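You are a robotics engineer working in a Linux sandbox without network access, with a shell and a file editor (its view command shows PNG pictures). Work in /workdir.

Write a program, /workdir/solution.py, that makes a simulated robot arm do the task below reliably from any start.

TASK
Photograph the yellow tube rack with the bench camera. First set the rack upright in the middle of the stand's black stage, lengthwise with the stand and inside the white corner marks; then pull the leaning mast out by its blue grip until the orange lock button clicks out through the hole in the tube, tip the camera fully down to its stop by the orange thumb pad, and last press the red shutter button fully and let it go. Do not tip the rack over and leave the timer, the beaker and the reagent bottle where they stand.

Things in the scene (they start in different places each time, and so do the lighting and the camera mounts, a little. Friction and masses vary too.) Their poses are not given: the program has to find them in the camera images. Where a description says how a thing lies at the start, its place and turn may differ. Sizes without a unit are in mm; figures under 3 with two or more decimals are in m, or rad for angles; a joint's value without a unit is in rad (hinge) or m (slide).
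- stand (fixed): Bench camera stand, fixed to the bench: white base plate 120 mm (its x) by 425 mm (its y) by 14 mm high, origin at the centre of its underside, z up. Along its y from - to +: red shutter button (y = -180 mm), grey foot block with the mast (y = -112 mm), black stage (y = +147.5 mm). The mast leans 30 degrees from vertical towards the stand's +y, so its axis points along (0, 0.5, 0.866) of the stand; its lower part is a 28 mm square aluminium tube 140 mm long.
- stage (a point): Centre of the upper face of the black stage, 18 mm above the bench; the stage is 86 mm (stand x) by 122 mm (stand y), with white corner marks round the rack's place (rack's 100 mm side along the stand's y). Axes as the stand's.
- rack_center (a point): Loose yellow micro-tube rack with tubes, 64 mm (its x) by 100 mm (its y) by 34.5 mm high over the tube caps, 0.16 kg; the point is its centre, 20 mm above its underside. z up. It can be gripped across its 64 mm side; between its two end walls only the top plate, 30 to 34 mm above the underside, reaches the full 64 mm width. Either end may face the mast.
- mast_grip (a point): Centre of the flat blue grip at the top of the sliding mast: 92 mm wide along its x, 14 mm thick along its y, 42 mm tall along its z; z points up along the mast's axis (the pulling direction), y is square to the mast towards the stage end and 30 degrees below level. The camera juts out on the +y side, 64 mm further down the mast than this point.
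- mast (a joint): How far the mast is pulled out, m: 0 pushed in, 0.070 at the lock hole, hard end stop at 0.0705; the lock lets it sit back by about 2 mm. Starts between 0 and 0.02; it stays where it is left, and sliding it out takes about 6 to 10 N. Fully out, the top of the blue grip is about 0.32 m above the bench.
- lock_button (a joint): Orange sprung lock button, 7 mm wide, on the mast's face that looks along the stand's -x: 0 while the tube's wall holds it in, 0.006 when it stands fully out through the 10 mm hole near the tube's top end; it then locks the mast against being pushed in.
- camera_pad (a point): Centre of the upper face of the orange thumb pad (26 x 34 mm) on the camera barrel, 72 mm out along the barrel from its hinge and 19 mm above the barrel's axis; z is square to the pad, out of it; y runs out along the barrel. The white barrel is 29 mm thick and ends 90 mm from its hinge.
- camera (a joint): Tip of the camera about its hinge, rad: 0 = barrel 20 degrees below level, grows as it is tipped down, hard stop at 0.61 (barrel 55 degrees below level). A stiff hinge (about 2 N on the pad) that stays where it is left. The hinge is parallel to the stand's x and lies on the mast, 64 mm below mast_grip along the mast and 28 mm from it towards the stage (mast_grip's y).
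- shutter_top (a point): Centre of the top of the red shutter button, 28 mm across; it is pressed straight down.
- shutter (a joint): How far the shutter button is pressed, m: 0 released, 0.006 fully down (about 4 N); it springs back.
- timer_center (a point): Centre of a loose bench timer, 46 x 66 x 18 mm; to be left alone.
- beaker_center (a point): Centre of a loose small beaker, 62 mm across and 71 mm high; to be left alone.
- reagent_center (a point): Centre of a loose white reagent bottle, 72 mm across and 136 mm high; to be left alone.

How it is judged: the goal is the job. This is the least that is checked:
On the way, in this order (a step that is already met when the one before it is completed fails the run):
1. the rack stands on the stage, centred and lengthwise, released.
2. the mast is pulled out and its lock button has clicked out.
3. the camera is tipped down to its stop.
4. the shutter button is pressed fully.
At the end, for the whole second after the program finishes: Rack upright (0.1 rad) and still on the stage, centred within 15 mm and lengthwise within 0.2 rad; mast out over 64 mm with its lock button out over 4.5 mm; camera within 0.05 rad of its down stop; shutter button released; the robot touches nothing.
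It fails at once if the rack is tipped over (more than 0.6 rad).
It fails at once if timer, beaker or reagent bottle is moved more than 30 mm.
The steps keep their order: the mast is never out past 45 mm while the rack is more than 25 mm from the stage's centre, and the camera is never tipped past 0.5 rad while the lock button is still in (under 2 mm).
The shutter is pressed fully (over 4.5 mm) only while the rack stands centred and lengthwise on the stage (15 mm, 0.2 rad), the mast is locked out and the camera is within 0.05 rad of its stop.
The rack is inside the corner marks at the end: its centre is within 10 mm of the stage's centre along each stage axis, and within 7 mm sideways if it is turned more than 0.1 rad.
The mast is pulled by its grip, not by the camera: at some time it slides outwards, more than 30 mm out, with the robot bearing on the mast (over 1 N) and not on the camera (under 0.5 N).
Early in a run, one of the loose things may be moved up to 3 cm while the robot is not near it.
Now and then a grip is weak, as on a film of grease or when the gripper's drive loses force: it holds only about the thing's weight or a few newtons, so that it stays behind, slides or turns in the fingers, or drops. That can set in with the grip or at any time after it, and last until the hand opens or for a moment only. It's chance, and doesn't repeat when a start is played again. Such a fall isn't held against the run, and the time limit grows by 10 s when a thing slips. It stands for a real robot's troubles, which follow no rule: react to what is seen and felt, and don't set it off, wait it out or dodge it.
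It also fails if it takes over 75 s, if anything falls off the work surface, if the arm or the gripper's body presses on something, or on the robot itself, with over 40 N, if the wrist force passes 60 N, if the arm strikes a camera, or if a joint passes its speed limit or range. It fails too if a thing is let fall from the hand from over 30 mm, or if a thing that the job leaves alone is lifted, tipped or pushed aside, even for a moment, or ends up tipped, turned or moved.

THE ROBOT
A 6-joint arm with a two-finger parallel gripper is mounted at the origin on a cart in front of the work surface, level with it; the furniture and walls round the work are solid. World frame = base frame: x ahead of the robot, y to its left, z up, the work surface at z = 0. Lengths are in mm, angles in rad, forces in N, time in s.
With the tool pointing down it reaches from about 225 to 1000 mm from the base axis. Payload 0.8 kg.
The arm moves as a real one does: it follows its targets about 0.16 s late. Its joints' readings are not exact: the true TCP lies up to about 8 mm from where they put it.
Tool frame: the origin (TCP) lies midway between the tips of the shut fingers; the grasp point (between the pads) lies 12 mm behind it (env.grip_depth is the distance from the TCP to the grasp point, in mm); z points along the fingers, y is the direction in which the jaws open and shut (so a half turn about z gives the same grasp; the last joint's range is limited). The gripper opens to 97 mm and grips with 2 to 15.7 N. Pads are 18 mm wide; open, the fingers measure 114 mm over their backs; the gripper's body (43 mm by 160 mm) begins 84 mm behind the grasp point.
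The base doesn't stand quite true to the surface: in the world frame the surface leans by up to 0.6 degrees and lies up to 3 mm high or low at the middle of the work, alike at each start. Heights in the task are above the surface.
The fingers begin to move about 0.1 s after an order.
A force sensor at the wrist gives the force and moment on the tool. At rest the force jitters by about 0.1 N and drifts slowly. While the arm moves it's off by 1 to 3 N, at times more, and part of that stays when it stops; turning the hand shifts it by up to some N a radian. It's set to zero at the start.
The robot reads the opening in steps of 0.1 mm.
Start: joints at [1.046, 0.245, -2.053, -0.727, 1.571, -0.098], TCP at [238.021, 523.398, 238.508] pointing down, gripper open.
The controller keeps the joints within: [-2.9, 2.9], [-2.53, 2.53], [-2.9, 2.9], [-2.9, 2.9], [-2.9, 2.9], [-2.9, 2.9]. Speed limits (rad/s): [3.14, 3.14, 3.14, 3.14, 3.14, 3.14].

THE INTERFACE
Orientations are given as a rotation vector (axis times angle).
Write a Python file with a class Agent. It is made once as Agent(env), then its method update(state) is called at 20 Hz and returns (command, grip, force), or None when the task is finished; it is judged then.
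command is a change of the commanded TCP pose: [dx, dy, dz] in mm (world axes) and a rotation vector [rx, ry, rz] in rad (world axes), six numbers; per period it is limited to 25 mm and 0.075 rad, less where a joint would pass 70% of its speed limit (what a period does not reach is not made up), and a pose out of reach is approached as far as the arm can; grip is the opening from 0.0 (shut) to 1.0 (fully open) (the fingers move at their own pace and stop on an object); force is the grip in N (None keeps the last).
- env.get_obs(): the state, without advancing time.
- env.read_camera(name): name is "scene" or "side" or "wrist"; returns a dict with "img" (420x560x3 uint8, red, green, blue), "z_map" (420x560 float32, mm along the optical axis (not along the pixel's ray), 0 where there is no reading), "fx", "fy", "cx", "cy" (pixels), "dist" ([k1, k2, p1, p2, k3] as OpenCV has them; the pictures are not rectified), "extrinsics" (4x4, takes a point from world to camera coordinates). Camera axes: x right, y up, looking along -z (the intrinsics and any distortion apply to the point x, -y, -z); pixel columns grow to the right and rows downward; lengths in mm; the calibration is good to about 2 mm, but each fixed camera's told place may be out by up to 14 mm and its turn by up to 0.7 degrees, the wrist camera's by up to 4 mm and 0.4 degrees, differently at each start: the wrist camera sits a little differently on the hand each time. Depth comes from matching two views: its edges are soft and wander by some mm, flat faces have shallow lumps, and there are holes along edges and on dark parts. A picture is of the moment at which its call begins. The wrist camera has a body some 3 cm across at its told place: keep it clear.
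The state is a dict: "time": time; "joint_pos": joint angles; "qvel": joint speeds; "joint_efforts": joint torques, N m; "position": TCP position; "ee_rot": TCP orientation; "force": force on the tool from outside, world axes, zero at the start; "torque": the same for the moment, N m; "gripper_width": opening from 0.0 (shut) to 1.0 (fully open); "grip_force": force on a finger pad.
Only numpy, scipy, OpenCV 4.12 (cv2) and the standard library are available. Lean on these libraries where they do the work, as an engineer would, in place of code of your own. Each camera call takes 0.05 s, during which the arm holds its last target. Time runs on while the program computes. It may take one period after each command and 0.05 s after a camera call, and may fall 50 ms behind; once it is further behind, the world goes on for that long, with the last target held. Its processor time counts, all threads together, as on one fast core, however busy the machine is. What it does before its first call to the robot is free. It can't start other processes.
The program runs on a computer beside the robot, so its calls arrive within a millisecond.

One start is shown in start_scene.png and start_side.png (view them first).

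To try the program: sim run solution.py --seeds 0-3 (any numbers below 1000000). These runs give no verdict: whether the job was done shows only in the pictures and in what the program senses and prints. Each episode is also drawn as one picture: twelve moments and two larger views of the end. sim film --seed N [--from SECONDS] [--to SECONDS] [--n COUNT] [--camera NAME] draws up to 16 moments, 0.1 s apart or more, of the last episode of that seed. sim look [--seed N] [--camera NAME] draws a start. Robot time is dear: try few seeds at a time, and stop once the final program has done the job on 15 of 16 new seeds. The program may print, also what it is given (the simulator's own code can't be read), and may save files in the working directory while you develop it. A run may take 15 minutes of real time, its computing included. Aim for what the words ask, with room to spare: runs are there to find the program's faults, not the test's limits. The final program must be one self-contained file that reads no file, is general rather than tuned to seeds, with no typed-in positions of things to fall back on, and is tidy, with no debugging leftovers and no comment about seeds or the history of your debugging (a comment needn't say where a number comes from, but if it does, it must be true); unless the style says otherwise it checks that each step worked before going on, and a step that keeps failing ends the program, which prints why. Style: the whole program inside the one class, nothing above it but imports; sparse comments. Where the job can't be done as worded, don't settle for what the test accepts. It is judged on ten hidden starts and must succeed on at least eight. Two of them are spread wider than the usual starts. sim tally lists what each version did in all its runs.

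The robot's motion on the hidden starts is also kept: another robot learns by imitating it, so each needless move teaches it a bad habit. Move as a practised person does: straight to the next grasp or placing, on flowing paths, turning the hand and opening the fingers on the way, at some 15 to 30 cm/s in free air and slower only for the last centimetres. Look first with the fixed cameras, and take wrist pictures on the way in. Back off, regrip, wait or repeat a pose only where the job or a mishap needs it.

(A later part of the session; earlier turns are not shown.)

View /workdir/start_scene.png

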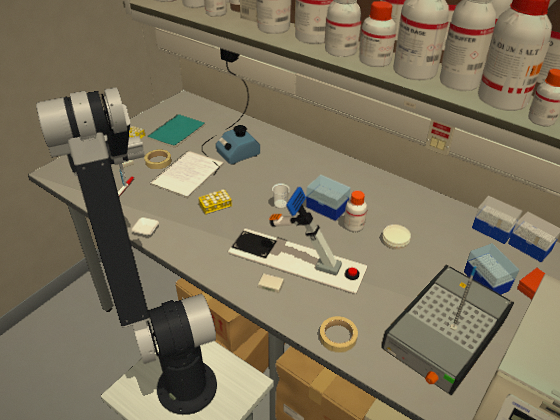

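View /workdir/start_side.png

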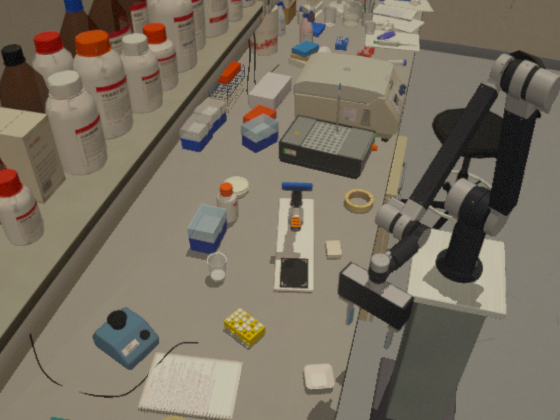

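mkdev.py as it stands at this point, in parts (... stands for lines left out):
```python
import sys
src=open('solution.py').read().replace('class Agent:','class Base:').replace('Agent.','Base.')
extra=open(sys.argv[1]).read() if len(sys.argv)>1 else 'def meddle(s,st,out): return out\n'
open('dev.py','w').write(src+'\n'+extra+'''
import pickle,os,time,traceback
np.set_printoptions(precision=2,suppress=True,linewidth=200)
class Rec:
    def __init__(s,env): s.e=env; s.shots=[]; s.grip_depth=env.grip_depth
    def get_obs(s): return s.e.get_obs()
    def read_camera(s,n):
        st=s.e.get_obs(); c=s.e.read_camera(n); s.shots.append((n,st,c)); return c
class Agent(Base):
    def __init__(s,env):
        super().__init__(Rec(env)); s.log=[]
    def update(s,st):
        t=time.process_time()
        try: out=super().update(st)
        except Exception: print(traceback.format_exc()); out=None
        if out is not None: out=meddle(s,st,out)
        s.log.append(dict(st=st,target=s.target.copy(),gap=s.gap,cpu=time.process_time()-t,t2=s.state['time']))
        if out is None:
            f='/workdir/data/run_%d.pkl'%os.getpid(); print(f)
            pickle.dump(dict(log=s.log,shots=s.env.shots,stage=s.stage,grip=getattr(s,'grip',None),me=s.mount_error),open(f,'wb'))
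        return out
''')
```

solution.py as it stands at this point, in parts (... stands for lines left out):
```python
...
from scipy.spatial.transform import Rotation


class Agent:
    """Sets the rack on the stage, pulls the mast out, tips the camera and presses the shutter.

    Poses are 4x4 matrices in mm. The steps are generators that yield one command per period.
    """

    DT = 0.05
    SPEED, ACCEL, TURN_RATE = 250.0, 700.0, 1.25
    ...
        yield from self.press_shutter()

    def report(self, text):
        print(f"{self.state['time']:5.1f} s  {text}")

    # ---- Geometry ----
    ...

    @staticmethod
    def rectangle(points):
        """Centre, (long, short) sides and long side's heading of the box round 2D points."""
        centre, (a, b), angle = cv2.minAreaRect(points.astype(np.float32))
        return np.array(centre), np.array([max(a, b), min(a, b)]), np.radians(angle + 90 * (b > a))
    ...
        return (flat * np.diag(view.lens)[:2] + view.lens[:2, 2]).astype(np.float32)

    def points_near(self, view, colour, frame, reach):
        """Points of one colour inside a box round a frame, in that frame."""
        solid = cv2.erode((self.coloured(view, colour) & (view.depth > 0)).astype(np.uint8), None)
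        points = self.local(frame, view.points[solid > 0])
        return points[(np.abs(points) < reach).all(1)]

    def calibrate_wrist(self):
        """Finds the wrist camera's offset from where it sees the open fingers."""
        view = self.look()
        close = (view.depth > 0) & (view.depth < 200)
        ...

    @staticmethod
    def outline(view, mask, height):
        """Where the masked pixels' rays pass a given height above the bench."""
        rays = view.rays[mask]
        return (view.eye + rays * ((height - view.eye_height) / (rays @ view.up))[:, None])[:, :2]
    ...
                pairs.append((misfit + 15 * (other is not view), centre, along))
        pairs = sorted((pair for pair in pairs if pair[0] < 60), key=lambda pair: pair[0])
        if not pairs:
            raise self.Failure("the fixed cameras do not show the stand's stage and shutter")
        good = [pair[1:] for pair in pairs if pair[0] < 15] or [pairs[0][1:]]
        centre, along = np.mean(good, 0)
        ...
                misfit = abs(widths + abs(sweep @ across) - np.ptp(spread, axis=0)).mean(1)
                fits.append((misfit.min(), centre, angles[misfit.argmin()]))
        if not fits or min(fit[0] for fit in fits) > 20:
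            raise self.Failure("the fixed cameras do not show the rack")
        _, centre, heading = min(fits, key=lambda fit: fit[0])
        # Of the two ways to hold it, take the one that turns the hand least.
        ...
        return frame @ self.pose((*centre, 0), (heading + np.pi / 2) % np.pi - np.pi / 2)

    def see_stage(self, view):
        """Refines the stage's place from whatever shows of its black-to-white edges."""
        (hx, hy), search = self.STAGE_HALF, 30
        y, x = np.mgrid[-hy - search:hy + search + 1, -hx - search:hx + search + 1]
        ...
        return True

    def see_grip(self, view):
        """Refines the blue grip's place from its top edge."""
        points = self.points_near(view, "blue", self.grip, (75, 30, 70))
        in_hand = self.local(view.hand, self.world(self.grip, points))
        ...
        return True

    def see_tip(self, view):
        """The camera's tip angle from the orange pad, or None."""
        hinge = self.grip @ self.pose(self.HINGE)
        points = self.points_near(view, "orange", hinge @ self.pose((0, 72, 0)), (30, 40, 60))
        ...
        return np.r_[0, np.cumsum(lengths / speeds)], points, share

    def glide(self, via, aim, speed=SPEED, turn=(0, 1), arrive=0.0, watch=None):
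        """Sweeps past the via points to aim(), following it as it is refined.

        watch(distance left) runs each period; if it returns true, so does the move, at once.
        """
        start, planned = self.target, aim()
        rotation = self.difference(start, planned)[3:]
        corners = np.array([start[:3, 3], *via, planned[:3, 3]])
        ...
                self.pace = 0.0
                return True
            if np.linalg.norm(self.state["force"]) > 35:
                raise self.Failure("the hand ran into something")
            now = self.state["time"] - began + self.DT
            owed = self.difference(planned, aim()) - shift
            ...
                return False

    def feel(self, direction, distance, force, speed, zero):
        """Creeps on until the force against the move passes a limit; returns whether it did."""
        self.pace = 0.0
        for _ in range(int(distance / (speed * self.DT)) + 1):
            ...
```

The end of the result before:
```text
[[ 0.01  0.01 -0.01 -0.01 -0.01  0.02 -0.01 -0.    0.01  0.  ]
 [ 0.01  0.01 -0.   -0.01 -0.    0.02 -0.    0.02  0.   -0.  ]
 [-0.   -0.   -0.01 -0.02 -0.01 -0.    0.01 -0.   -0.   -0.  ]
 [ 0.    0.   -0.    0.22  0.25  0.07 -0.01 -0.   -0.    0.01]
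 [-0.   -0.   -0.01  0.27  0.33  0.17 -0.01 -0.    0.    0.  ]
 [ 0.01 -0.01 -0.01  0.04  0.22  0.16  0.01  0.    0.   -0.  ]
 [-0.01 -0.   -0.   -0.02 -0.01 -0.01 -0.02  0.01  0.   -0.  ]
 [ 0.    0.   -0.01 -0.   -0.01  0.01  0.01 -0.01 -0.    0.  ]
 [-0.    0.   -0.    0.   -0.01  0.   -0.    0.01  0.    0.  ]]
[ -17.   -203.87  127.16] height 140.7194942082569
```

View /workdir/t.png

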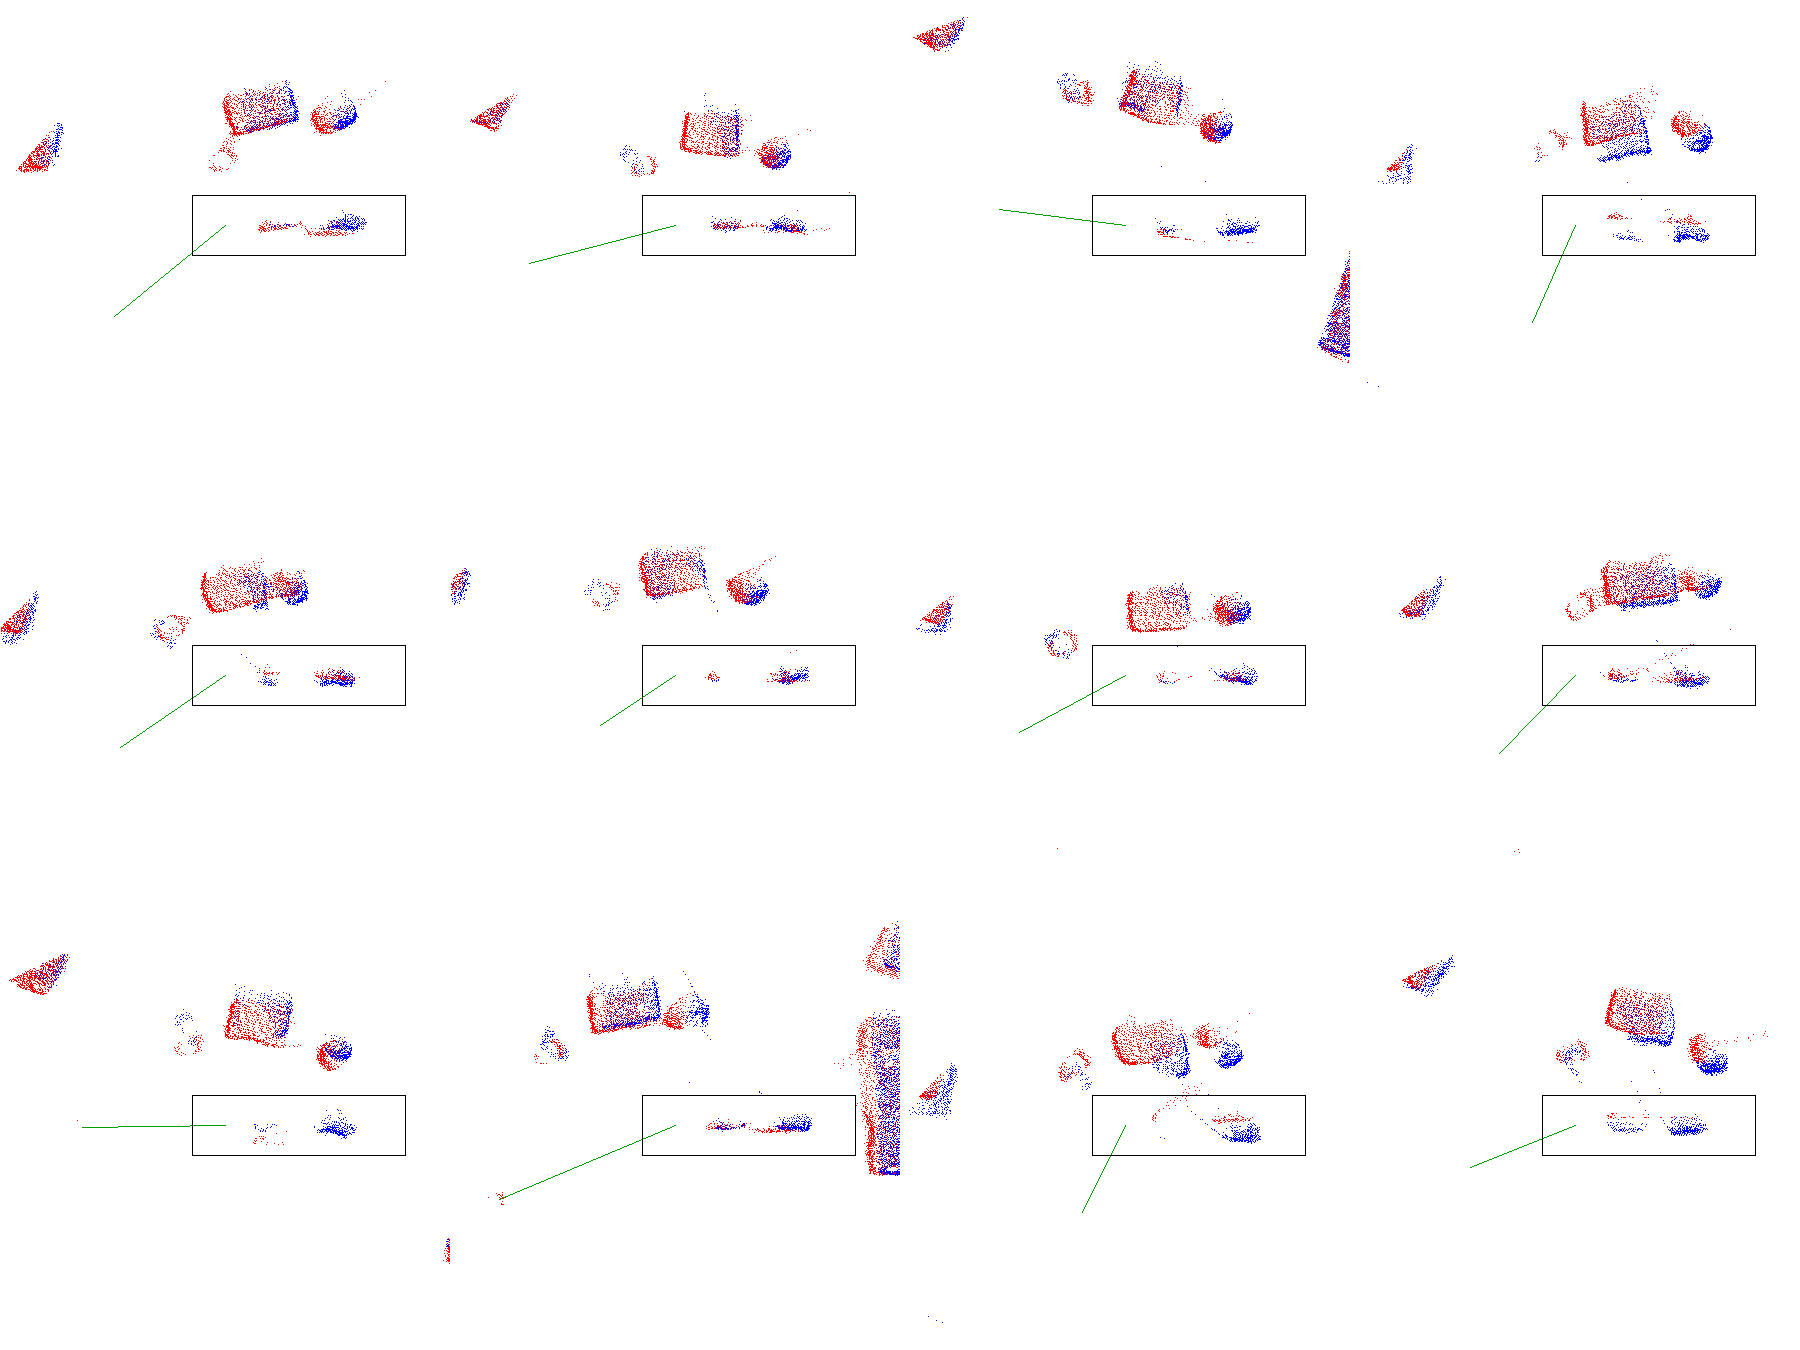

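```bash
cd /workdir; cat > solution.py <<'E'
from types import SimpleNamespace

import cv2
import numpy as np
from scipy.interpolate import BSpline
from scipy.spatial.distance import cdist
from scipy.spatial.transform import Rotation


class Agent:
    """Sets the rack on the stage, pulls the mast out, tips the camera and presses the shutter.

    Poses are 4x4 matrices in mm. Each step is a generator that yields one command per period
    and returns None if it worked, or else what went wrong.
    """

    DT, LAG = 0.05, 0.16
    SPEED, CREEP, ACCEL, TURN_RATE = 250.0, 12.0, 700.0, 1.3
    OPENING, SQUEEZE = 97.0, 15.7
    TRIES = 5

    RACK_LENGTH, RACK_WIDTH, RACK_TOP = 100.0, 64.0, 34.0
    STAGE_HALF, STAGE_TOP = (43, 61), 18.0
    # In the stage's frame; GRIP_IN is the blue grip with the mast pushed in.
    SHUTTER, LOCK, GRIP_IN = (0.0, -327.5, 16.0), (-17.0, -202.0, 123.0), (0.0, -148.0, 209.0)
    LEAN, TRAVEL, GRIP_THICKNESS = np.radians(30), 70.5, 14.0
    HINGE = (0.0, 28.0, -64.0)  # in the grip's frame
    BARREL_RISE, TIP_STOP = np.radians(10), 0.61  # the rise is against the grip's y
    COLOURS = {
        "yellow": [((20, 150, 50), (34, 255, 255))],
        "orange": [((6, 140, 60), (19, 255, 255))],
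        "red": [((0, 140, 50), (5, 255, 255)), ((172, 140, 50), (180, 255, 255))],
        "blue": [((100, 130, 30), (120, 255, 255))],
        "teal": [((86, 60, 0), (114, 255, 255))],
    }

    class Failure(Exception):
        pass

    def __init__(self, env):
        self.env = env
        self.rays = {}
        self.mount, self.mount_error = None, np.zeros(3)
        self.gap = self.OPENING
        self.pace = 0.0
        self.glanced = 0.0
        self.job = self.run()

    def update(self, state):
        self.state = state
        try:
            return next(self.job, None)
        except self.Failure as why:
            self.report(f"giving up: {why}")
            return None

    def run(self):
        self.target = self.hand()
        self.calibrate_wrist()
        self.survey()
        for step, success in ((self.stage_rack, "the rack is on the stage"),
                              (self.extend_mast, "the mast is locked out"),
                              (self.tip_camera, "the camera is at its stop"),
                              (self.press_shutter, "the shutter was pressed and released")):
            for attempt in range(self.TRIES):
                problem = yield from step(again=attempt > 0)
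                self.report(problem or success)
                if not problem:
                    break
            else:
                raise self.Failure(f"after {self.TRIES} tries, {problem}")

    def report(self, text):
        print(f"{self.state['time']:5.1f} s  {text}")

    # ---- Geometry ----

    @staticmethod
    def pose(at=(0, 0, 0), yaw=0.0, roll=0.0):
        frame = np.eye(4)
        frame[:3, :3] = Rotation.from_euler("xz", [roll, yaw]).as_matrix()
        frame[:3, 3] = at
        return frame

    @staticmethod
    def world(frame, points):
        return np.asarray(points) @ frame[:3, :3].T + frame[:3, 3]

    @staticmethod
    def local(frame, points):
        return (points - frame[:3, 3]) @ frame[:3, :3]

    @staticmethod
    def heading(frame):
        return np.arctan2(frame[1, 0], frame[0, 0])

    @staticmethod
    def difference(start, end):
        turn = Rotation.from_matrix(end[:3, :3] @ start[:3, :3].T).as_rotvec()
        return np.r_[end[:3, 3] - start[:3, 3], turn]

    @staticmethod
    def moved(frame, shift, turn=(0, 0, 0)):
        frame = frame.copy()
        frame[:3, :3] = Rotation.from_rotvec(turn).as_matrix() @ frame[:3, :3]
        frame[:3, 3] += shift
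        return frame

    @staticmethod
    def shortened(change, distance, angle):
        excess = max(np.linalg.norm(change[:3]) / distance, np.linalg.norm(change[3:]) / angle)
        return change / max(excess, 1.0)

    @staticmethod
    def rectangle(points):
        """Centre, (long, short) sides and long side's heading of the box round 2D points."""
        centre, (a, b), angle = cv2.minAreaRect(points.astype(np.float32))
        return np.array(centre), np.array([max(a, b), min(a, b)]), np.radians(angle + 90 * (b > a))

    def hand(self):
        return self.moved(np.eye(4), self.state["position"], self.state["ee_rot"])

    def width(self):
        return self.state["gripper_width"] * self.OPENING

    def rack_place(self):
        """Where the rack belongs; a rack's frame is on its top plate, x lengthwise."""
        return self.stage @ self.pose((0, 0, self.RACK_TOP), np.pi / 2)

    def grip_home(self):
        return self.stage @ self.pose(self.GRIP_IN, roll=-self.LEAN)

    def pad(self, tip):
        return self.grip @ self.pose(self.HINGE, roll=self.BARREL_RISE - tip) @ self.pose((0, 72, 19))

    # ---- Pictures ----

    def look(self, name="wrist"):
        shot = self.env.read_camera(name)
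        self.state = self.env.get_obs()
        lens = np.array([[shot["fx"], 0, shot["cx"]], [0, shot["fy"], shot["cy"]], [0, 0, 1]])
        depth = shot["z_map"]
        if name not in self.rays:
            pixels = np.mgrid[:depth.shape[0], :depth.shape[1]][::-1].reshape(2, -1).T
            flat = cv2.undistortPoints(pixels[:, None].astype(np.float32), lens, shot["dist"])
            flat = flat.reshape(*depth.shape, 2)
            self.rays[name] = np.dstack([flat[..., 0], -flat[..., 1], -np.ones_like(depth)])
        camera = np.linalg.inv(shot["extrinsics"])
        view = SimpleNamespace(lens=lens, dist=shot["dist"], depth=depth, rgb=shot["img"])
        if name == "wrist":
            if self.mount is None:
                self.mount = shot["extrinsics"] @ self.hand()
            view.hand = camera @ self.mount
            camera[:3, 3] -= view.hand[:3, :3] @ self.mount_error
        view.camera, view.eye = camera, camera[:3, 3]
        view.rays = cv2.transform(self.rays[name], camera[:3, :3])
        view.points = view.rays * depth[..., None] + view.eye.astype(np.float32)
        view.hsv = cv2.cvtColor(shot["img"], cv2.COLOR_RGB2HSV)
        return view

    def glance(self):
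        """A wrist picture if one is due, else None."""
        if self.state["time"] - self.glanced < 0.22:
            return None
        self.glanced = self.state["time"]
        return self.look()

    def coloured(self, view, colour):
        return sum(cv2.inRange(view.hsv, *bounds) for bounds in self.COLOURS[colour]) > 0

    @staticmethod
    def blobs(mask, bridge, least):
        joined = cv2.morphologyEx(mask.astype(np.uint8), cv2.MORPH_CLOSE, np.ones((bridge, bridge)))
        _, labels, stats, _ = cv2.connectedComponentsWithStats(joined)
        large = np.flatnonzero(stats[1:, cv2.CC_STAT_AREA] >= least) + 1
        return [(labels == label) & mask for label in large]

    def project(self, view, points):
        seen = self.local(view.camera, points) * [1, -1, -1]
        flat = seen[..., :2] / np.maximum(seen[..., 2:], 1.0)
        r2 = np.minimum((flat ** 2).sum(-1, keepdims=True), 1.5)
        flat = flat * (1 + r2 * (view.dist[0] + r2 * view.dist[1]))
        return (flat * np.diag(view.lens)[:2] + view.lens[:2, 2]).astype(np.float32)

    def points_near(self, view, colour, frame, reach):
        """Points of one colour inside a box round a frame, in that frame."""
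        solid = cv2.erode((self.coloured(view, colour) & (view.depth > 0)).astype(np.uint8), None)
        points = self.local(frame, view.points[solid > 0])
        return points[(abs(points) < reach).all(1)]

    # ---- Fixed cameras ----

    def survey(self):
        views = self.bench_views()
        self.first_scene = views[0]
        self.find_stand(views)
        if not self.find_rack(views):
            raise self.Failure("the fixed cameras do not show the rack")
        tall = [cv2.erode((v.usable & (abs(v.height - 100) < 60)).astype(np.uint8), None) for v in views]
        tall = np.vstack([view.points[mask > 0] for view, mask in zip(views, tall)])
        beyond_mast = self.local(self.stage, tall)[:, 1] > -10
        self.obstacles = tall[beyond_mast & (cdist(tall[:, :2], [self.rack[:2, 3]])[:, 0] > 80), :2]

    def bench_views(self):
        """Both fixed cameras' views, with each pixel's height above the bench."""
        views = [self.look(name) for name in ("scene", "side")]
        for view in views:
            reach = np.hypot(view.points[..., 0], view.points[..., 1])
            view.usable = (view.depth > 0) & (view.points[..., 0] > 0) & (reach > 225) & (reach < 1000)
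            sample = view.points[::4, ::4][view.usable[::4, ::4]].astype(float)
            sample = sample[abs(sample[:, 2]) < 45]
            terms = np.c_[sample[:, :2], np.ones(len(sample))]
            plane = np.array([0, 0, np.median(sample[:, 2])])
            for band in (20, 12, 8, 6):
                near = abs(sample[:, 2] - terms @ plane) < band
                plane = np.linalg.lstsq(terms[near], sample[near, 2], rcond=None)[0]
            view.up = np.array([-plane[0], -plane[1], 1], np.float32)
            view.eye_height = view.eye @ view.up - plane[2]
            view.height = view.points @ view.up - plane[2]
            view.low = view.usable & (view.height > -5) & (view.height < 70)
        return views

    @staticmethod
    def outline(view, mask, height):
        """Where the masked pixels' rays pass a given height above the bench."""
        rays = view.rays[mask]
        return (view.eye + rays * ((height - view.eye_height) / (rays @ view.up))[:, None])[:, :2]

    def find_stand(self, views):
        """Pairs a dark patch of the stage's size with a red one where the shutter would be."""
        stages, buttons = [], []
        for view in views:
            value = view.hsv[..., 2]
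            bench = np.median(value[view.usable & (abs(view.height) < 4)])
            dark = view.low & (view.height > 4) & (view.hsv[..., 1] < 150)
            for darkness in (0.45, 0.6):
                for blob in self.blobs(dark & (value < darkness * bench), 3, 250):
                    centre, size, heading = self.rectangle(self.outline(view, blob, self.STAGE_TOP))
                    if abs(size - 2 * np.array(self.STAGE_HALF[::-1])).max() < 18:
                        stages.append((view, centre, heading))
            for blob in self.blobs(view.low & self.coloured(view, "red"), 3, 15):
                top = self.outline(view, blob, self.STAGE_TOP + self.SHUTTER[2] - 3)
                buttons.append((view, top.mean(0)))
        pairs = []
        for view, centre, heading in stages:
            for other, button in buttons:
                along = centre - button
                skew = abs(np.sin(np.arctan2(along[1], along[0]) - heading))
                misfit = abs(np.linalg.norm(along) + self.SHUTTER[1]) + 100 * skew
                pairs.append((misfit + 20 * (other is not view), centre, along))
        pairs = sorted((pair for pair in pairs if pair[0] < 65), key=lambda pair: pair[0])
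        if not pairs:
            raise self.Failure("the fixed cameras do not show the stand's stage and shutter")
        centre, along = np.mean([pair[1:] for pair in pairs if pair[0] < 15] or [pairs[0][1:]], 0)
        self.stage = self.pose((*centre, self.STAGE_TOP), np.arctan2(-along[0], along[1]))

    def find_rack(self, views):
        """Fits the widths of the rack's silhouette to each yellow patch on the bench."""
        angles = np.radians(np.arange(0, 180, 3))
        across = np.array([np.cos(angles), np.sin(angles)])
        turn = angles[:, None] - angles
        widths = self.RACK_LENGTH * abs(np.cos(turn)) + self.RACK_WIDTH * abs(np.sin(turn))
        fits = []
        for view in views:
            for blob in self.blobs(view.low & self.coloured(view, "yellow"), 7, 150):
                spread = self.outline(view, blob, self.RACK_TOP / 2) @ across
                centre = np.linalg.lstsq(across.T, (spread.max(0) + spread.min(0)) / 2, rcond=None)[0]
                sweep = (centre - view.eye[:2]) * self.RACK_TOP / view.eye_height
                misfit = abs(widths + abs(sweep @ across) - np.ptp(spread, axis=0)).mean(1)
                if misfit.min() < 20:
                    fits.append((misfit.min(), centre, angles[misfit.argmin()]))
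        if not fits:
            return False
        _, best, heading = min(fits, key=lambda fit: fit[0])
        centre = np.mean([fit[1] for fit in fits if np.linalg.norm(fit[1] - best) < 50], 0)
        self.rack = self.pose((*centre, self.RACK_TOP), heading)
        return True

    def lock_shows(self):
        """Whether the scene camera sees an orange spot at the lock hole that was not there at first."""
        before, view = self.first_scene, self.look("scene")
        shutter, lock = self.project(view, self.world(self.stage, [self.SHUTTER, self.LOCK]))
        red = np.argwhere(self.coloured(before, "red"))[:, ::-1] - shutter
        red = red[np.linalg.norm(red, axis=1) < 20]
        if len(red):
            lock += np.median(red, 0)
        old, new = (cv2.getRectSubPix(v.rgb, (11, 11), lock.tolist()).astype(float) for v in (before, view))
        old, new = ((p[..., 0] - p[..., 1]) / (p[..., 0] + p[..., 1] + 10) for p in (old, new))
        return (new - old > 0.1).sum() >= 2

    # ---- Wrist camera ----

    def calibrate_wrist(self):
        """Finds the wrist camera's offset from where it sees the open fingers."""
        view = self.look()
        close = (view.depth > 0) & (view.depth < 200)
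        x, y, z = self.local(view.hand, view.points[close]).T
        teal = self.coloured(view, "teal")[close]
        half_pad, pad_length = 9.0, 52.3
        errors = []
        for side in (-1, 1):
            finger = (abs(x) < 20) & (abs(side * y - 52) < 17)
            shank = finger & (z > -40) & (z < -12)
            pad_heel = finger & teal & (z < -40)
            if shank.sum() < 100 or pad_heel.sum() < 30:
                return
            middle = np.percentile(x[shank], 90) - half_pad
            face = np.median(y[shank & (abs(x - middle) < 4)])
            heel = np.percentile(z[pad_heel], 10)
            errors.append([middle, face - side * self.width() / 2, heel + pad_length])
        self.mount_error = np.clip(np.nan_to_num(np.mean(errors, 0)), -6, 6)

    def see_rack(self, view):
        """Refines the rack's pose from its top plate; returns whether all of the plate showed."""
        points = view.points[self.coloured(view, "yellow") & (view.depth > 0)].astype(float)
        points = points[np.linalg.norm(points - self.rack[:3, 3], axis=1) < 160]
        if len(points) < 500:
            return False
        # The plate is the best filled plane with nothing above it.
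        pick = np.random.default_rng(0)
        sample = points[pick.integers(len(points), size=900)]
        a, b, c = sample[pick.integers(len(sample), size=(3, 300))]
        normals = np.cross(b - a, c - a)
        normals *= np.sign(normals[:, 2:]) / (np.linalg.norm(normals, axis=1, keepdims=True) + 1e-9)
        rise = normals @ sample.T - (normals * a).sum(1, keepdims=True)
        score = ((abs(rise) < 1.5).sum(1) - 3 * (rise > 4).sum(1)) * (normals[:, 2] > 0.7)
        origin, normal = a[score.argmax()], normals[score.argmax()]
        for band in (2.5, 2.0):
            plate = points[abs((points - origin) @ normal) < band]
            if len(plate) < 300:
                return False
            origin = plate.mean(0)
            normal = np.linalg.eigh(np.cov(plate.T))[1][:, 0]
            normal *= np.sign(normal[2])
        side = np.cross(normal, self.rack[:3, 0])
        side /= np.linalg.norm(side)
        frame = np.eye(4)
        frame[:3] = np.c_[np.cross(side, normal), side, normal, origin]
        rays = plate - view.eye
        plate = view.eye + rays * ((origin - view.eye) @ normal / (rays @ normal))[:, None]
        centre, size, heading = self.rectangle(self.local(frame, plate)[:, :2])
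        if abs(size - [self.RACK_LENGTH, self.RACK_WIDTH]).max() > 6:
            return False
        self.rack = frame @ self.pose((*centre, 0), (heading + np.pi / 2) % np.pi - np.pi / 2)
        return True

    def see_stage(self, view):
        """Refines the stage's place from whatever shows of its black-to-white edges."""
        (hx, hy), search = self.STAGE_HALF, 35
        y, x = np.mgrid[-hy - search:hy + search + 1, -hx - search:hx + search + 1]
        pixels = self.project(view, self.world(self.stage, np.dstack([x, y, 0 * x])))
        height = np.where(view.depth > 0, view.points[..., 2] - np.float32(self.stage[2, 3]), np.nan)
        hidden = ((height > 20) | self.coloured(view, "yellow")).astype(np.uint8)
        hidden = cv2.remap(cv2.dilate(hidden, np.ones((7, 7))), pixels, None, cv2.INTER_NEAREST,
                           borderValue=1)
        clear = cv2.dilate(hidden, None) == 0
        shade = np.log(view.hsv[..., 2].astype(np.float32) + 5)
        shade = cv2.remap(shade, pixels, None, cv2.INTER_LINEAR, borderMode=cv2.BORDER_REPLICATE)
        kernel = np.array([[-0.5, -0.5, 0, 0.5, 0.5]])
        evidence = []
        for axis, along_axis in ((1, kernel), (0, kernel.T)):
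            step = cv2.filter2D(shade, -1, along_axis) * clear
            step = np.sign(step) * np.maximum(abs(step) - 0.6, 0)  # shadows' edges are weaker
            edges = np.zeros((2 * hy + 1, 2 * hx + 1), np.float32)
            np.moveaxis(edges, axis, 0)[[0, -1]] = [[-1], [1]]
            evidence.append(cv2.matchTemplate(step, edges, cv2.TM_CCORR))
        best = np.unravel_index(np.argmax(sum(evidence)), evidence[0].shape)
        dy, dx = np.array(best) - search
        inside = clear & (abs(x - dx) < hx - 3) & (abs(y - dy) < hy - 3)
        heights = cv2.remap(height, pixels, None, cv2.INTER_NEAREST)[inside]
        heights = heights[abs(heights) < 16]
        if evidence[0][best] < 15 or evidence[1][best] < 20 or len(heights) < 100:
            return False
        self.stage = self.stage @ self.pose((dx, dy, np.median(heights)))
        return True

    def see_grip(self, view):
        """Refines the blue grip's place from its top edge."""
        points = self.points_near(view, "blue", self.grip, (75, 30, 80))
        in_hand = self.local(view.hand, self.world(self.grip, points))
        points = points[(abs(in_hand[:, 0]) > 13) | (in_hand[:, 2] > 4)]  # the pads are blue too
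        if len(points) < 300:
            return False
        edge = points[points[:, 2] > np.percentile(points[:, 2], 90) - 4]
        low, high = np.percentile(edge, [1, 99], axis=0)
        if not 79 < high[0] - low[0] < 97:
            return False
        self.grip = self.grip @ self.pose((*(low + high)[:2] / 2, np.median(edge[:, 2]) - 21))
        return True

    def see_tip(self, view):
        """The camera's tip angle from the orange pad, or None."""
        points = self.points_near(view, "orange", self.grip @ self.pose(self.HINGE), (30, 110, 60))
        _, y, z = points[points[:, 1] > 40].T
        if len(y) < 150:
            return None
        return self.BARREL_RISE + np.median(np.arcsin(19 / np.hypot(y, z)) - np.arctan2(z, y))

    def see_shutter(self, view):
        points = self.points_near(view, "red", self.shutter, (45, 45, 25))
        if len(points) < 100:
            return False
        top = points[points[:, 2] > np.percentile(points[:, 2], 75) - 2.5]
        centre, radius = cv2.minEnclosingCircle(top[:, :2].astype(np.float32))
        if not 11 < radius < 15:
            return False
        self.shutter = self.shutter @ self.pose((*centre, np.median(top[:, 2])))
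        return True

    # ---- Motion ----

    def command(self, goal):
        change = self.shortened(self.difference(self.target, goal), 24.0, 0.072)
        self.target = self.moved(self.target, change[:3], change[3:])
        return change, self.gap / self.OPENING, self.SQUEEZE

    def hold(self, seconds, until=lambda: False):
        self.pace = 0.0
        for _ in range(round(seconds / self.DT)):
            if until():
                break
            yield self.command(self.target)

    @staticmethod
    def spline(corners):
        degree = min(3, len(corners) - 1)
        knots = np.r_[[0] * degree, np.linspace(0, 1, len(corners) - degree + 1), [1] * degree]
        return BSpline(knots, np.array(corners), degree)(np.linspace(0, 1, 120))

    def timetable(self, points, angle, turn, speed, arrive):
        """The time at each point of a path, and the share of the hand's turn done by then."""
        steps = np.diff(points, axis=0)
        lengths = np.linalg.norm(steps, axis=1) + 1e-6
        ends = np.cumsum(lengths)
        middles = ends - lengths / 2
        phase = (middles / ends[-1] - turn[0]) / (turn[1] - turn[0])
        turning = lengths * np.clip(np.minimum(phase, 1 - phase), 0, 0.2)
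        turning /= turning.sum()
        bend = np.linalg.norm(np.gradient(steps / lengths[:, None], axis=0), axis=1) / lengths
        limit = np.minimum(np.sqrt(1.5 * self.ACCEL / (bend + 1e-9)), speed)
        limit = np.minimum(limit, self.TURN_RATE * lengths / (angle * turning + 1e-9))
        squares, places = np.r_[self.pace, limit, arrive] ** 2, np.r_[0, middles, ends[-1]]
        speeds = np.sqrt((squares + 2 * self.ACCEL * abs(middles[:, None] - places)).min(1))
        return np.r_[0, np.cumsum(lengths / speeds)], np.r_[0, np.cumsum(turning)]

    def glide(self, via, aim, speed=SPEED, turn=(0, 1), arrive=0.0, watch=lambda left: None):
        """Sweeps past the via points to aim(), following it as it is refined.

        The hand turns over the part of the way given by turn. watch(distance left) runs each
        period; a problem that it returns ends the move and is passed on.
        """
        start, planned = self.target, aim()
        rotation = self.difference(start, planned)[3:]
        points = self.spline([start[:3, 3], *via, planned[:3, 3]])
        times, shares = self.timetable(points, np.linalg.norm(rotation), turn, speed, arrive)
        began, shift, self.pace = self.state["time"], np.zeros(6), 0.0
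        while True:
            if problem := watch(np.linalg.norm(aim()[:3, 3] - self.state["position"])):
                return problem
            now = self.state["time"] - began + self.DT
            ahead = self.target[:3, 3] - self.state["position"]
            if now > 0.4 and -self.state["force"] @ ahead > 18 * max(np.linalg.norm(ahead), 3):
                back = self.moved(self.hand(), -25 * ahead / np.linalg.norm(ahead))
                for _ in range(8):
                    yield self.command(back)
                return "the hand ran into something"
            owed = self.difference(planned, aim()) - shift
            shift += self.shortened(0.4 * owed, 5.0, 0.03) * min(now / 0.5, 1)
            point = np.array([np.interp(now, times, column) for column in points.T])
            on_path = self.moved(start, point - start[:3, 3], np.interp(now, times, shares) * rotation)
            yield self.command(self.moved(on_path, shift[:3], shift[3:]))
            left = self.difference(self.target, aim())
            if now >= times[-1] and np.linalg.norm(left[:3]) < 1 and np.linalg.norm(left[3:]) < 0.01:
                self.pace = arrive
                return None

    def feel(self, direction, distance, force, zero):
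        """Creeps on until the force against the move passes a limit; returns whether it did."""
        self.pace = 0.0
        stride = self.CREEP * self.DT
        for _ in range(round(distance / stride)):
            if (zero - self.state["force"]) @ direction > force:
                return True
            yield self.command(self.moved(self.target, direction * stride))
        return False

    def close_on(self, thickness):
        """Shuts the fingers; returns whether they hold something that thick."""
        self.gap = 0.0
        yield from self.hold(0.8, lambda: self.state["grip_force"] > 0.6 * self.SQUEEZE
                             and self.width() < thickness + 3)
        return abs(self.width() - thickness) < 4

    def open_to(self, gap, enough):
        self.gap = gap
        yield from self.hold(1.0, lambda: self.width() > enough)

    # ---- The rack ----

    def stage_rack(self, again):
        if again:
            yield from self.find_rack_again()
            if self.rack_is_placed():
                return None
        problem = (yield from self.pick_rack()) or (yield from self.carry_rack())
        if problem:
            return problem
        yield from self.open_to(84, self.RACK_WIDTH + 2)
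        view = self.look()
        self.see_stage(view)
        if not (self.see_rack(view) and self.rack_is_placed()):
            return "the rack is not square in the middle of the stage"
        return None

    def rack_is_placed(self):
        error = np.linalg.inv(self.rack_place()) @ self.rack
        return (abs(error[:3, 3]) < (6, 5, 5)).all() and (abs(error[[1, 2, 2], [0, 0, 1]]) < 0.06).all()

    def find_rack_again(self):
        yield from self.open_to(self.OPENING, 75)
        above = self.moved(self.target, (0, 0, self.stage[2, 3] + 120 - self.target[2, 3]))
        yield from self.glide([], lambda: above)
        view = self.look()
        self.see_stage(view)
        if not self.see_rack(view) and not self.find_rack(self.bench_views()):
            raise self.Failure("no camera shows the rack any more")

    def pick_rack(self):
        def effort(frame):
            to_place = np.arccos(np.clip(frame[:3, 0] @ self.stage[:3, 1], -1, 1))
            from_here = np.arccos(np.clip(frame[:3, 0] @ self.target[:3, 0], -1, 1))
            wrist_limit = frame[:2, 0] @ frame[:2, 3] < -0.8 * np.linalg.norm(frame[:2, 3])
            return from_here + 3 * to_place + 100 * wrist_limit

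        def upright():
            leaning = self.rack[2, 2] < np.cos(0.08)
            return self.rack if leaning else self.pose(self.rack[:3, 3], self.heading(self.rack))

        def watch(left):
            nonlocal seen
            if 60 < left < 280 and (view := self.glance()):
                seen |= self.see_rack(view)
                self.see_stage(view)
            return "the wrist camera does not show the rack" if left < 95 and not seen else None

        seen = False
        self.rack = min(self.rack, self.rack @ self.pose(yaw=np.pi), key=effort)
        height = min(self.target[2, 3] - self.rack[2, 3], 220)
        via = self.world(upright(), [(0, 0, 0.7 * height), (0, 0, 0.33 * height)])
        self.gap = 92.0
        problem = yield from self.glide(via, lambda: upright() @ self.pose((0, 0, -20), roll=np.pi),
                                        turn=(0, 0.75), watch=watch)
        if problem or (yield from self.close_on(self.RACK_WIDTH)):
            return problem
        return "the fingers missed the rack"

    def carry_route(self, start, end):
        """Via points of a low carry that bows away from the tall things on the bench."""
        top = max(end[2] + 28, start[2] + 25)
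        a, b = np.r_[start[:2], top], np.r_[end[:2], top]
        side = np.cross(b - a, (0, 0, 1)) / (np.linalg.norm(b - a) + 1e-6)
        routes = []
        for bow in (0, -30, 30, -60, 60, -90, 90):
            via = [a - (0, 0, 8), 0.9 * a + 0.1 * b, (a + b) / 2 + bow * side, b, b - (0, 0, 12)]
            path = self.spline([start, *via, end])[30:75, :2]
            room = cdist(path, self.obstacles).min(initial=80)
            routes.append((room - 0.1 * abs(bow), via))
        return max(routes, key=lambda route: route[0])[1]

    def carry_rack(self):
        def over_stage():
            droop = self.RACK_LENGTH / 2 * abs(held[2, 0])
            hand = self.rack_place() @ self.pose((0, 0, 2 + droop), roll=np.pi)
            return hand @ self.pose(-held[:3, 3])

        def watch(left):
            nonlocal held
            self.rack = self.hand() @ held
            if self.width() < self.RACK_WIDTH - 8:
                return "the rack slipped out of the fingers"
            if left > 25 and (view := self.glance()):
                if self.see_rack(view):
                    held = np.linalg.inv(view.hand) @ self.rack
                self.see_stage(view)
            return None

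        held = np.linalg.inv(self.hand()) @ self.rack
        via = self.carry_route(self.target[:3, 3], over_stage()[:3, 3])
        problem = yield from self.glide(via, over_stage, turn=(0.08, 0.72), arrive=self.CREEP, watch=watch)
        if self.width() > self.RACK_WIDTH - 8:
            drop = self.rack[2, 3] - self.RACK_TOP - self.stage[2, 3] + self.STAGE_TOP if problem else 0
            distance = 9 + drop + self.RACK_LENGTH / 2 * abs(held[2, 0])
            yield from self.feel(np.array([0, 0, -1.0]), distance, 3, self.state["force"])
        self.rack = self.hand() @ held
        return problem

    # ---- The mast ----

    def extend_mast(self, again):
        def watch(left):
            nonlocal seen
            if self.local(self.stage, self.state["position"])[2] > 70:
                self.gap = 44.0
            if 30 < left < 150 and (view := self.glance()):
                seen |= self.see_grip(view)
            return "the wrist camera does not show the blue grip" if left < 65 and not seen else None

        if again:
            yield from self.open_to(44, 28)
            seen = self.see_grip(self.look())
            via, turn = [self.world(self.grip, (0, 0, 45))] * self.off_mast_axis(), (0, 0.7)
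        else:
            self.grip, seen = self.grip_home() @ self.pose((0, 0, 10)), False
            rise = [point for point in self.world(self.stage, [(0, 0, 90), (0, 10, 205)])
                    if point[2] > self.target[2, 3]]
            via, turn = [*rise, *self.world(self.grip, [(0, 12, 100), (0, 0, 50)])], (0.1, 0.85)
        problem = yield from self.glide(via, lambda: self.grip @ self.pose((0, 0, -14), roll=np.pi),
                                        turn=turn, watch=watch)
        if problem:
            return problem
        zero = self.state["force"]
        if not (yield from self.close_on(self.GRIP_THICKNESS)):
            return "the fingers missed the blue grip"
        stopped = yield from self.pull_mast(zero)
        if not (yield from self.mast_is_locked(stopped, zero)):
            return "the lock button did not click out" if stopped else "the fingers slid on the blue grip"
        yield from self.open_to(40, self.GRIP_THICKNESS + 2)
        self.see_grip(self.look())
        return None

    def off_mast_axis(self):
        return bool(abs(self.local(self.grip, self.target[:3, 3])[1]) > 8)

    def pull_mast(self, zero):
        """Pulls along the mast, yielding sideways; returns whether its end stop was felt."""
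        axis, home = self.grip[:3, 2], self.grip_home()
        lead = first_lead = None
        speed, pulls, last = 0.0, [], self.state["time"] - self.DT
        deadline = last + 6
        out = self.local(home, self.grip[:3, 3])[2]
        while self.state["time"] < deadline and out < self.TRAVEL + 15:
            if out < self.TRAVEL - 12 and (view := self.glance()) and self.see_grip(view):
                lead = (self.grip[:3, 3] - view.hand[:3, 3]) @ axis
                first_lead = lead if first_lead is None else first_lead
                if first_lead - lead > 6:
                    return False
            if self.width() < self.GRIP_THICKNESS - 4:
                return False
            held_at = self.state["position"] + axis * (13 if lead is None else lead)
            out = self.local(home, held_at)[2]
            force = self.state["force"] - zero
            pulls.append(-force @ axis)
            sliding = np.median(pulls[-12:-2]) if len(pulls) > 8 else 12
            if pulls[-1] > 22 or (out > self.TRAVEL - 12 and pulls[-1] > max(sliding + 4, 11)):
                self.grip[:3, 3] += axis * (out - self.local(home, self.grip[:3, 3])[2])
                return True
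            elapsed, last = self.state["time"] - last, self.state["time"]
            left = self.TRAVEL - 4 - out - speed * self.LAG
            speed = min(speed + 250 * elapsed, 90, max(5 * left, self.CREEP))
            sideways = force + pulls[-1] * axis
            yield self.command(self.moved(self.target, axis * speed * elapsed + 0.012 * sideways))
        return False

    def mast_is_locked(self, stopped, zero):
        """Looks for the lock button; if it does not show at the stop, tries pushing the mast in."""
        self.pace = 0.0
        for _ in range(3 if stopped else 1):
            yield self.command(self.target)
            if self.lock_shows():
                return True
        return stopped and (yield from self.feel(-self.grip[:3, 2], 20, 14, zero))

    # ---- The camera and the shutter ----

    def tip_camera(self, again):
        def on_pad(tip, clearance):
            at = self.local(self.grip, self.world(self.pad(tip), (0, 0, clearance)))
            return self.grip @ self.pose(at, roll=np.pi - np.radians(10))

        def watch(left):
            nonlocal tip
            _, y, z = self.local(self.grip, self.state["position"])
            if z > 24 or y > 40:
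                self.gap = 0.0
            if left > 55 and (view := self.glance()):
                self.see_grip(view)
                tip = np.clip(self.see_tip(view) or tip, 0, 0.5)

        tip = np.clip(self.see_tip(self.look()) or 0, 0, 0.5) if again else 0.0
        over_grip = self.world(self.grip, [(0, 0, 28), (0, 4, 48), (0, 80, 48), (0, 96, 12)])
        beside_grip = self.local(self.grip, self.target[:3, 3])[1] < 40
        problem = yield from self.glide(over_grip if beside_grip else [], lambda: on_pad(tip, 10),
                                        turn=(0.2, 0.9), arrive=70 * beside_grip, watch=watch)
        if problem:
            return problem
        zero = self.state["force"]
        arc = [on_pad(between, 2.5)[:3, 3] for between in np.linspace(tip, self.TIP_STOP - 0.04, 4)]
        yield from self.glide(arc[:-1], lambda: on_pad(self.TIP_STOP - 0.04, 2.5), 70, arrive=self.CREEP)
        stopped = yield from self.feel(-self.pad(self.TIP_STOP)[:3, 2], 14, 6, zero)
        tip = self.see_tip(self.look())
        if tip is None:
            tip = self.TIP_STOP - (self.local(self.pad(self.TIP_STOP), self.state["position"])[2] - 2.5) / 72
        if not stopped or tip < self.TIP_STOP - 0.08:
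            return "the camera did not reach its stop"
        return None

    def press_shutter(self, again):
        def above(height):
            return lambda: self.shutter @ self.pose((0, 0, height), roll=np.pi)

        def watch(left):
            if 45 < left < 240 and (view := self.glance()):
                self.see_shutter(view)

        via = []
        if not again:
            self.shutter = self.stage @ self.pose(self.SHUTTER)
            round_mast = self.world(self.stage, [(-100, -35, 245), (-110, -190, 245)])
            via = [self.world(self.target, (0, 0, -45)), *round_mast,
                   *self.world(self.shutter, [(-10, -5, 150), (0, 0, 60)])]
        problem = yield from self.glide(via, above(3), turn=(0.1, 0.7), arrive=30, watch=watch)
        if problem:
            return problem
        zero = self.state["force"]
        yield from self.glide([], above(-4), 30, arrive=self.CREEP)
        stopped = yield from self.feel(np.array([0, 0, -1.0]), 12, 6.5, zero)
        stroke, top = self.shutter[2, 3] - self.state["position"][2], self.shutter[2, 3]
        yield from self.glide([], above(45))
        yield from self.hold(0.4, lambda: self.state["position"][2] > top + 38)
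        if not (stopped and 3.5 < stroke < 11):
            self.see_shutter(self.look())
            return "the shutter button did not go fully down"
        if self.see_shutter(self.look()) and self.shutter[2, 3] < top - 3:
            return "the shutter button did not spring back"
        return None
E
cat > mkdev.py <<'E'
import sys
src=open('solution.py').read().replace('class Agent:','class Base:')
extra=open(sys.argv[1]).read() if len(sys.argv)>1 else 'def meddle(s,st,out): return out\n'
open('dev.py','w').write(src+'\n'+extra+'''
import pickle,os,time,traceback
np.set_printoptions(precision=2,suppress=True,linewidth=200)
class Rec:
    def __init__(s,env): s.e=env; s.shots=[]; s.grip_depth=env.grip_depth
    def get_obs(s): return s.e.get_obs()
    def read_camera(s,n):
        st=s.e.get_obs(); c=s.e.read_camera(n); s.shots.append((n,st,c)); return c
class Agent(Base):
    def __init__(s,env):
        super().__init__(Rec(env)); s.log=[]; s.ev=[]
    def note(s,*a): s.ev.append('%.2f '%s.state['time']+' '.join(map(str,a)))
    def see_rack(s,v):
        r=super().see_rack(v); E=np.linalg.inv(s.rack_place())@s.rack; s.note('rack',r,E[:3,3],'yaw %.3f'%s.heading(E),s.rack[:3,2],'hand',s.local(v.hand,s.rack[:3,3])); return r
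    def see_stage(s,v):
        r=super().see_stage(v)
        if r: s.note('stage',s.stage[:3,3])
        return r
    def see_grip(s,v):
        r=super().see_grip(v); s.note('grip',r,s.local(s.grip_home(),s.grip[:3,3]),'hand',s.local(v.hand,s.grip[:3,3])); return r
    def see_tip(s,v):
        r=super().see_tip(v); s.note('tip',r and round(r,3)); return r
    def see_shutter(s,v):
        r=super().see_shutter(v); s.note('shutter',r,s.local(s.stage,s.shutter[:3,3])); return r
    def lock_shows(s):
        r=super().lock_shows(); s.note('lock',r); return r
    def feel(s,*a):
        p=s.state['position']; r=yield from super().feel(*a); s.note('feel',r,'went %.1f'%((s.state['position']-p)@a[0])); return r
    def report(s,t):
        s.note('##',t); super().report(t)
    def update(s,st):
        t=time.process_time()
        try: out=super().update(st)
        except Exception: print(traceback.format_exc()); out=None
        if out is not None: out=meddle(s,st,out)
        s.log.append(dict(st=st,target=s.target.copy(),gap=s.gap,cpu=time.process_time()-t,t2=s.state['time'],grip=getattr(s,'grip',np.eye(4)).copy(),stage=s.stage.copy()))
        if out is None:
            f='/workdir/data/run_%d'%os.getpid(); print(f)
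            pickle.dump(dict(log=s.log,ev=s.ev,me=s.mount_error),open(f+'.pkl','wb'))
            for i in range(0,len(s.env.shots),30): pickle.dump(s.env.shots[i:i+30],open(f+'_s%02d.pkl'%(i//30),'wb'))
        return out
''')
E
cat >> u.py <<'E'
def run(n):
    r=pickle.load(open(f'data/run_{n}.pkl','rb'));r['shots']=[s for f in sorted(glob.glob(f'data/run_{n}_s*')) for s in pickle.load(open(f,'rb'))];return r
def plot(logs,f='t.png'):
    ims=[]
    for log in logs:
        t=np.array([l['st']['time'] for l in log]);P=np.array([l['st']['position'] for l in log]);R=Rot.from_rotvec([l['st']['ee_rot'] for l in log])
        v=np.linalg.norm(np.diff(P,axis=0),axis=1)/np.diff(t);w=(R[1:]*R[:-1].inv()).magnitude()/np.diff(t)
        F=np.array([np.linalg.norm(l['st']['force']) for l in log]);g=np.array([l['st']['gripper_width'] for l in log])
        im=np.full((340,1800,3),255,np.uint8);k=1790/max(t[-1],18)
        for y in(0,100,200,300):cv2.line(im,(0,330-y),(1800,330-y),(220,220,220))
        for x in range(int(t[-1])+1):cv2.putText(im,str(x),(int(x*k),339),0,.35,(0,0,0))
        for tt,y,c in((t[1:],v,(0,0,0)),(t[1:],w*100,(0,160,0)),(t,F*10,(0,0,255)),(t,g*97,(255,0,0))):
            cv2.polylines(im,[np.c_[tt*k,330-y].astype(np.int32)],False,c,1,cv2.LINE_AA)
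        ims.append(im)
    cv2.imwrite(f,np.vstack(ims))
E
rm data/run_1140.pkl; python3 mkdev.py && sim run dev.py --seeds 1-3
```

```text
seed 1: ran (17.67 s, 0.17 s of it while the program computed)
  peaks (forces smoothed over 0.04 s; joint_speed as a share of its limit): {'wrist_N': 22.99, 'joint_speed': 0.54}
  printed:
      4.9 s  the rack is on the stage
      9.7 s  the mast is locked out
     12.3 s  the camera is at its stop
     16.3 s  the shutter was pressed and released
    /workdir/data/run_1300
seed 2: ran (16.9 s, 0.1 s of it while the program computed)
  peaks (forces smoothed over 0.04 s; joint_speed as a share of its limit): {'wrist_N': 25.39, 'joint_speed': 0.51}
  printed:
      4.8 s  the rack is on the stage
      8.9 s  the mast is locked out
     11.6 s  the camera is at its stop
     15.6 s  the shutter was pressed and released
    /workdir/data/run_1298
seed 3: ran (17.05 s, 0.1 s of it while the program computed)
  peaks (forces smoothed over 0.04 s; joint_speed as a share of its limit): {'wrist_N': 28.89, 'joint_speed': 0.52}
  printed:
      4.7 s  the rack is on the stage
      9.4 s  the mast is locked out
     11.8 s  the camera is at its stop
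     15.7 s  the shutter was pressed and released
    /workdir/data/run_1299
seed 1 drawn, picture: /workdir/pics/film_16_1.png
seed 2 drawn, picture: /workdir/pics/film_16_2.png
seed 3 drawn, picture: /workdir/pics/film_16_3.png
3 run
```

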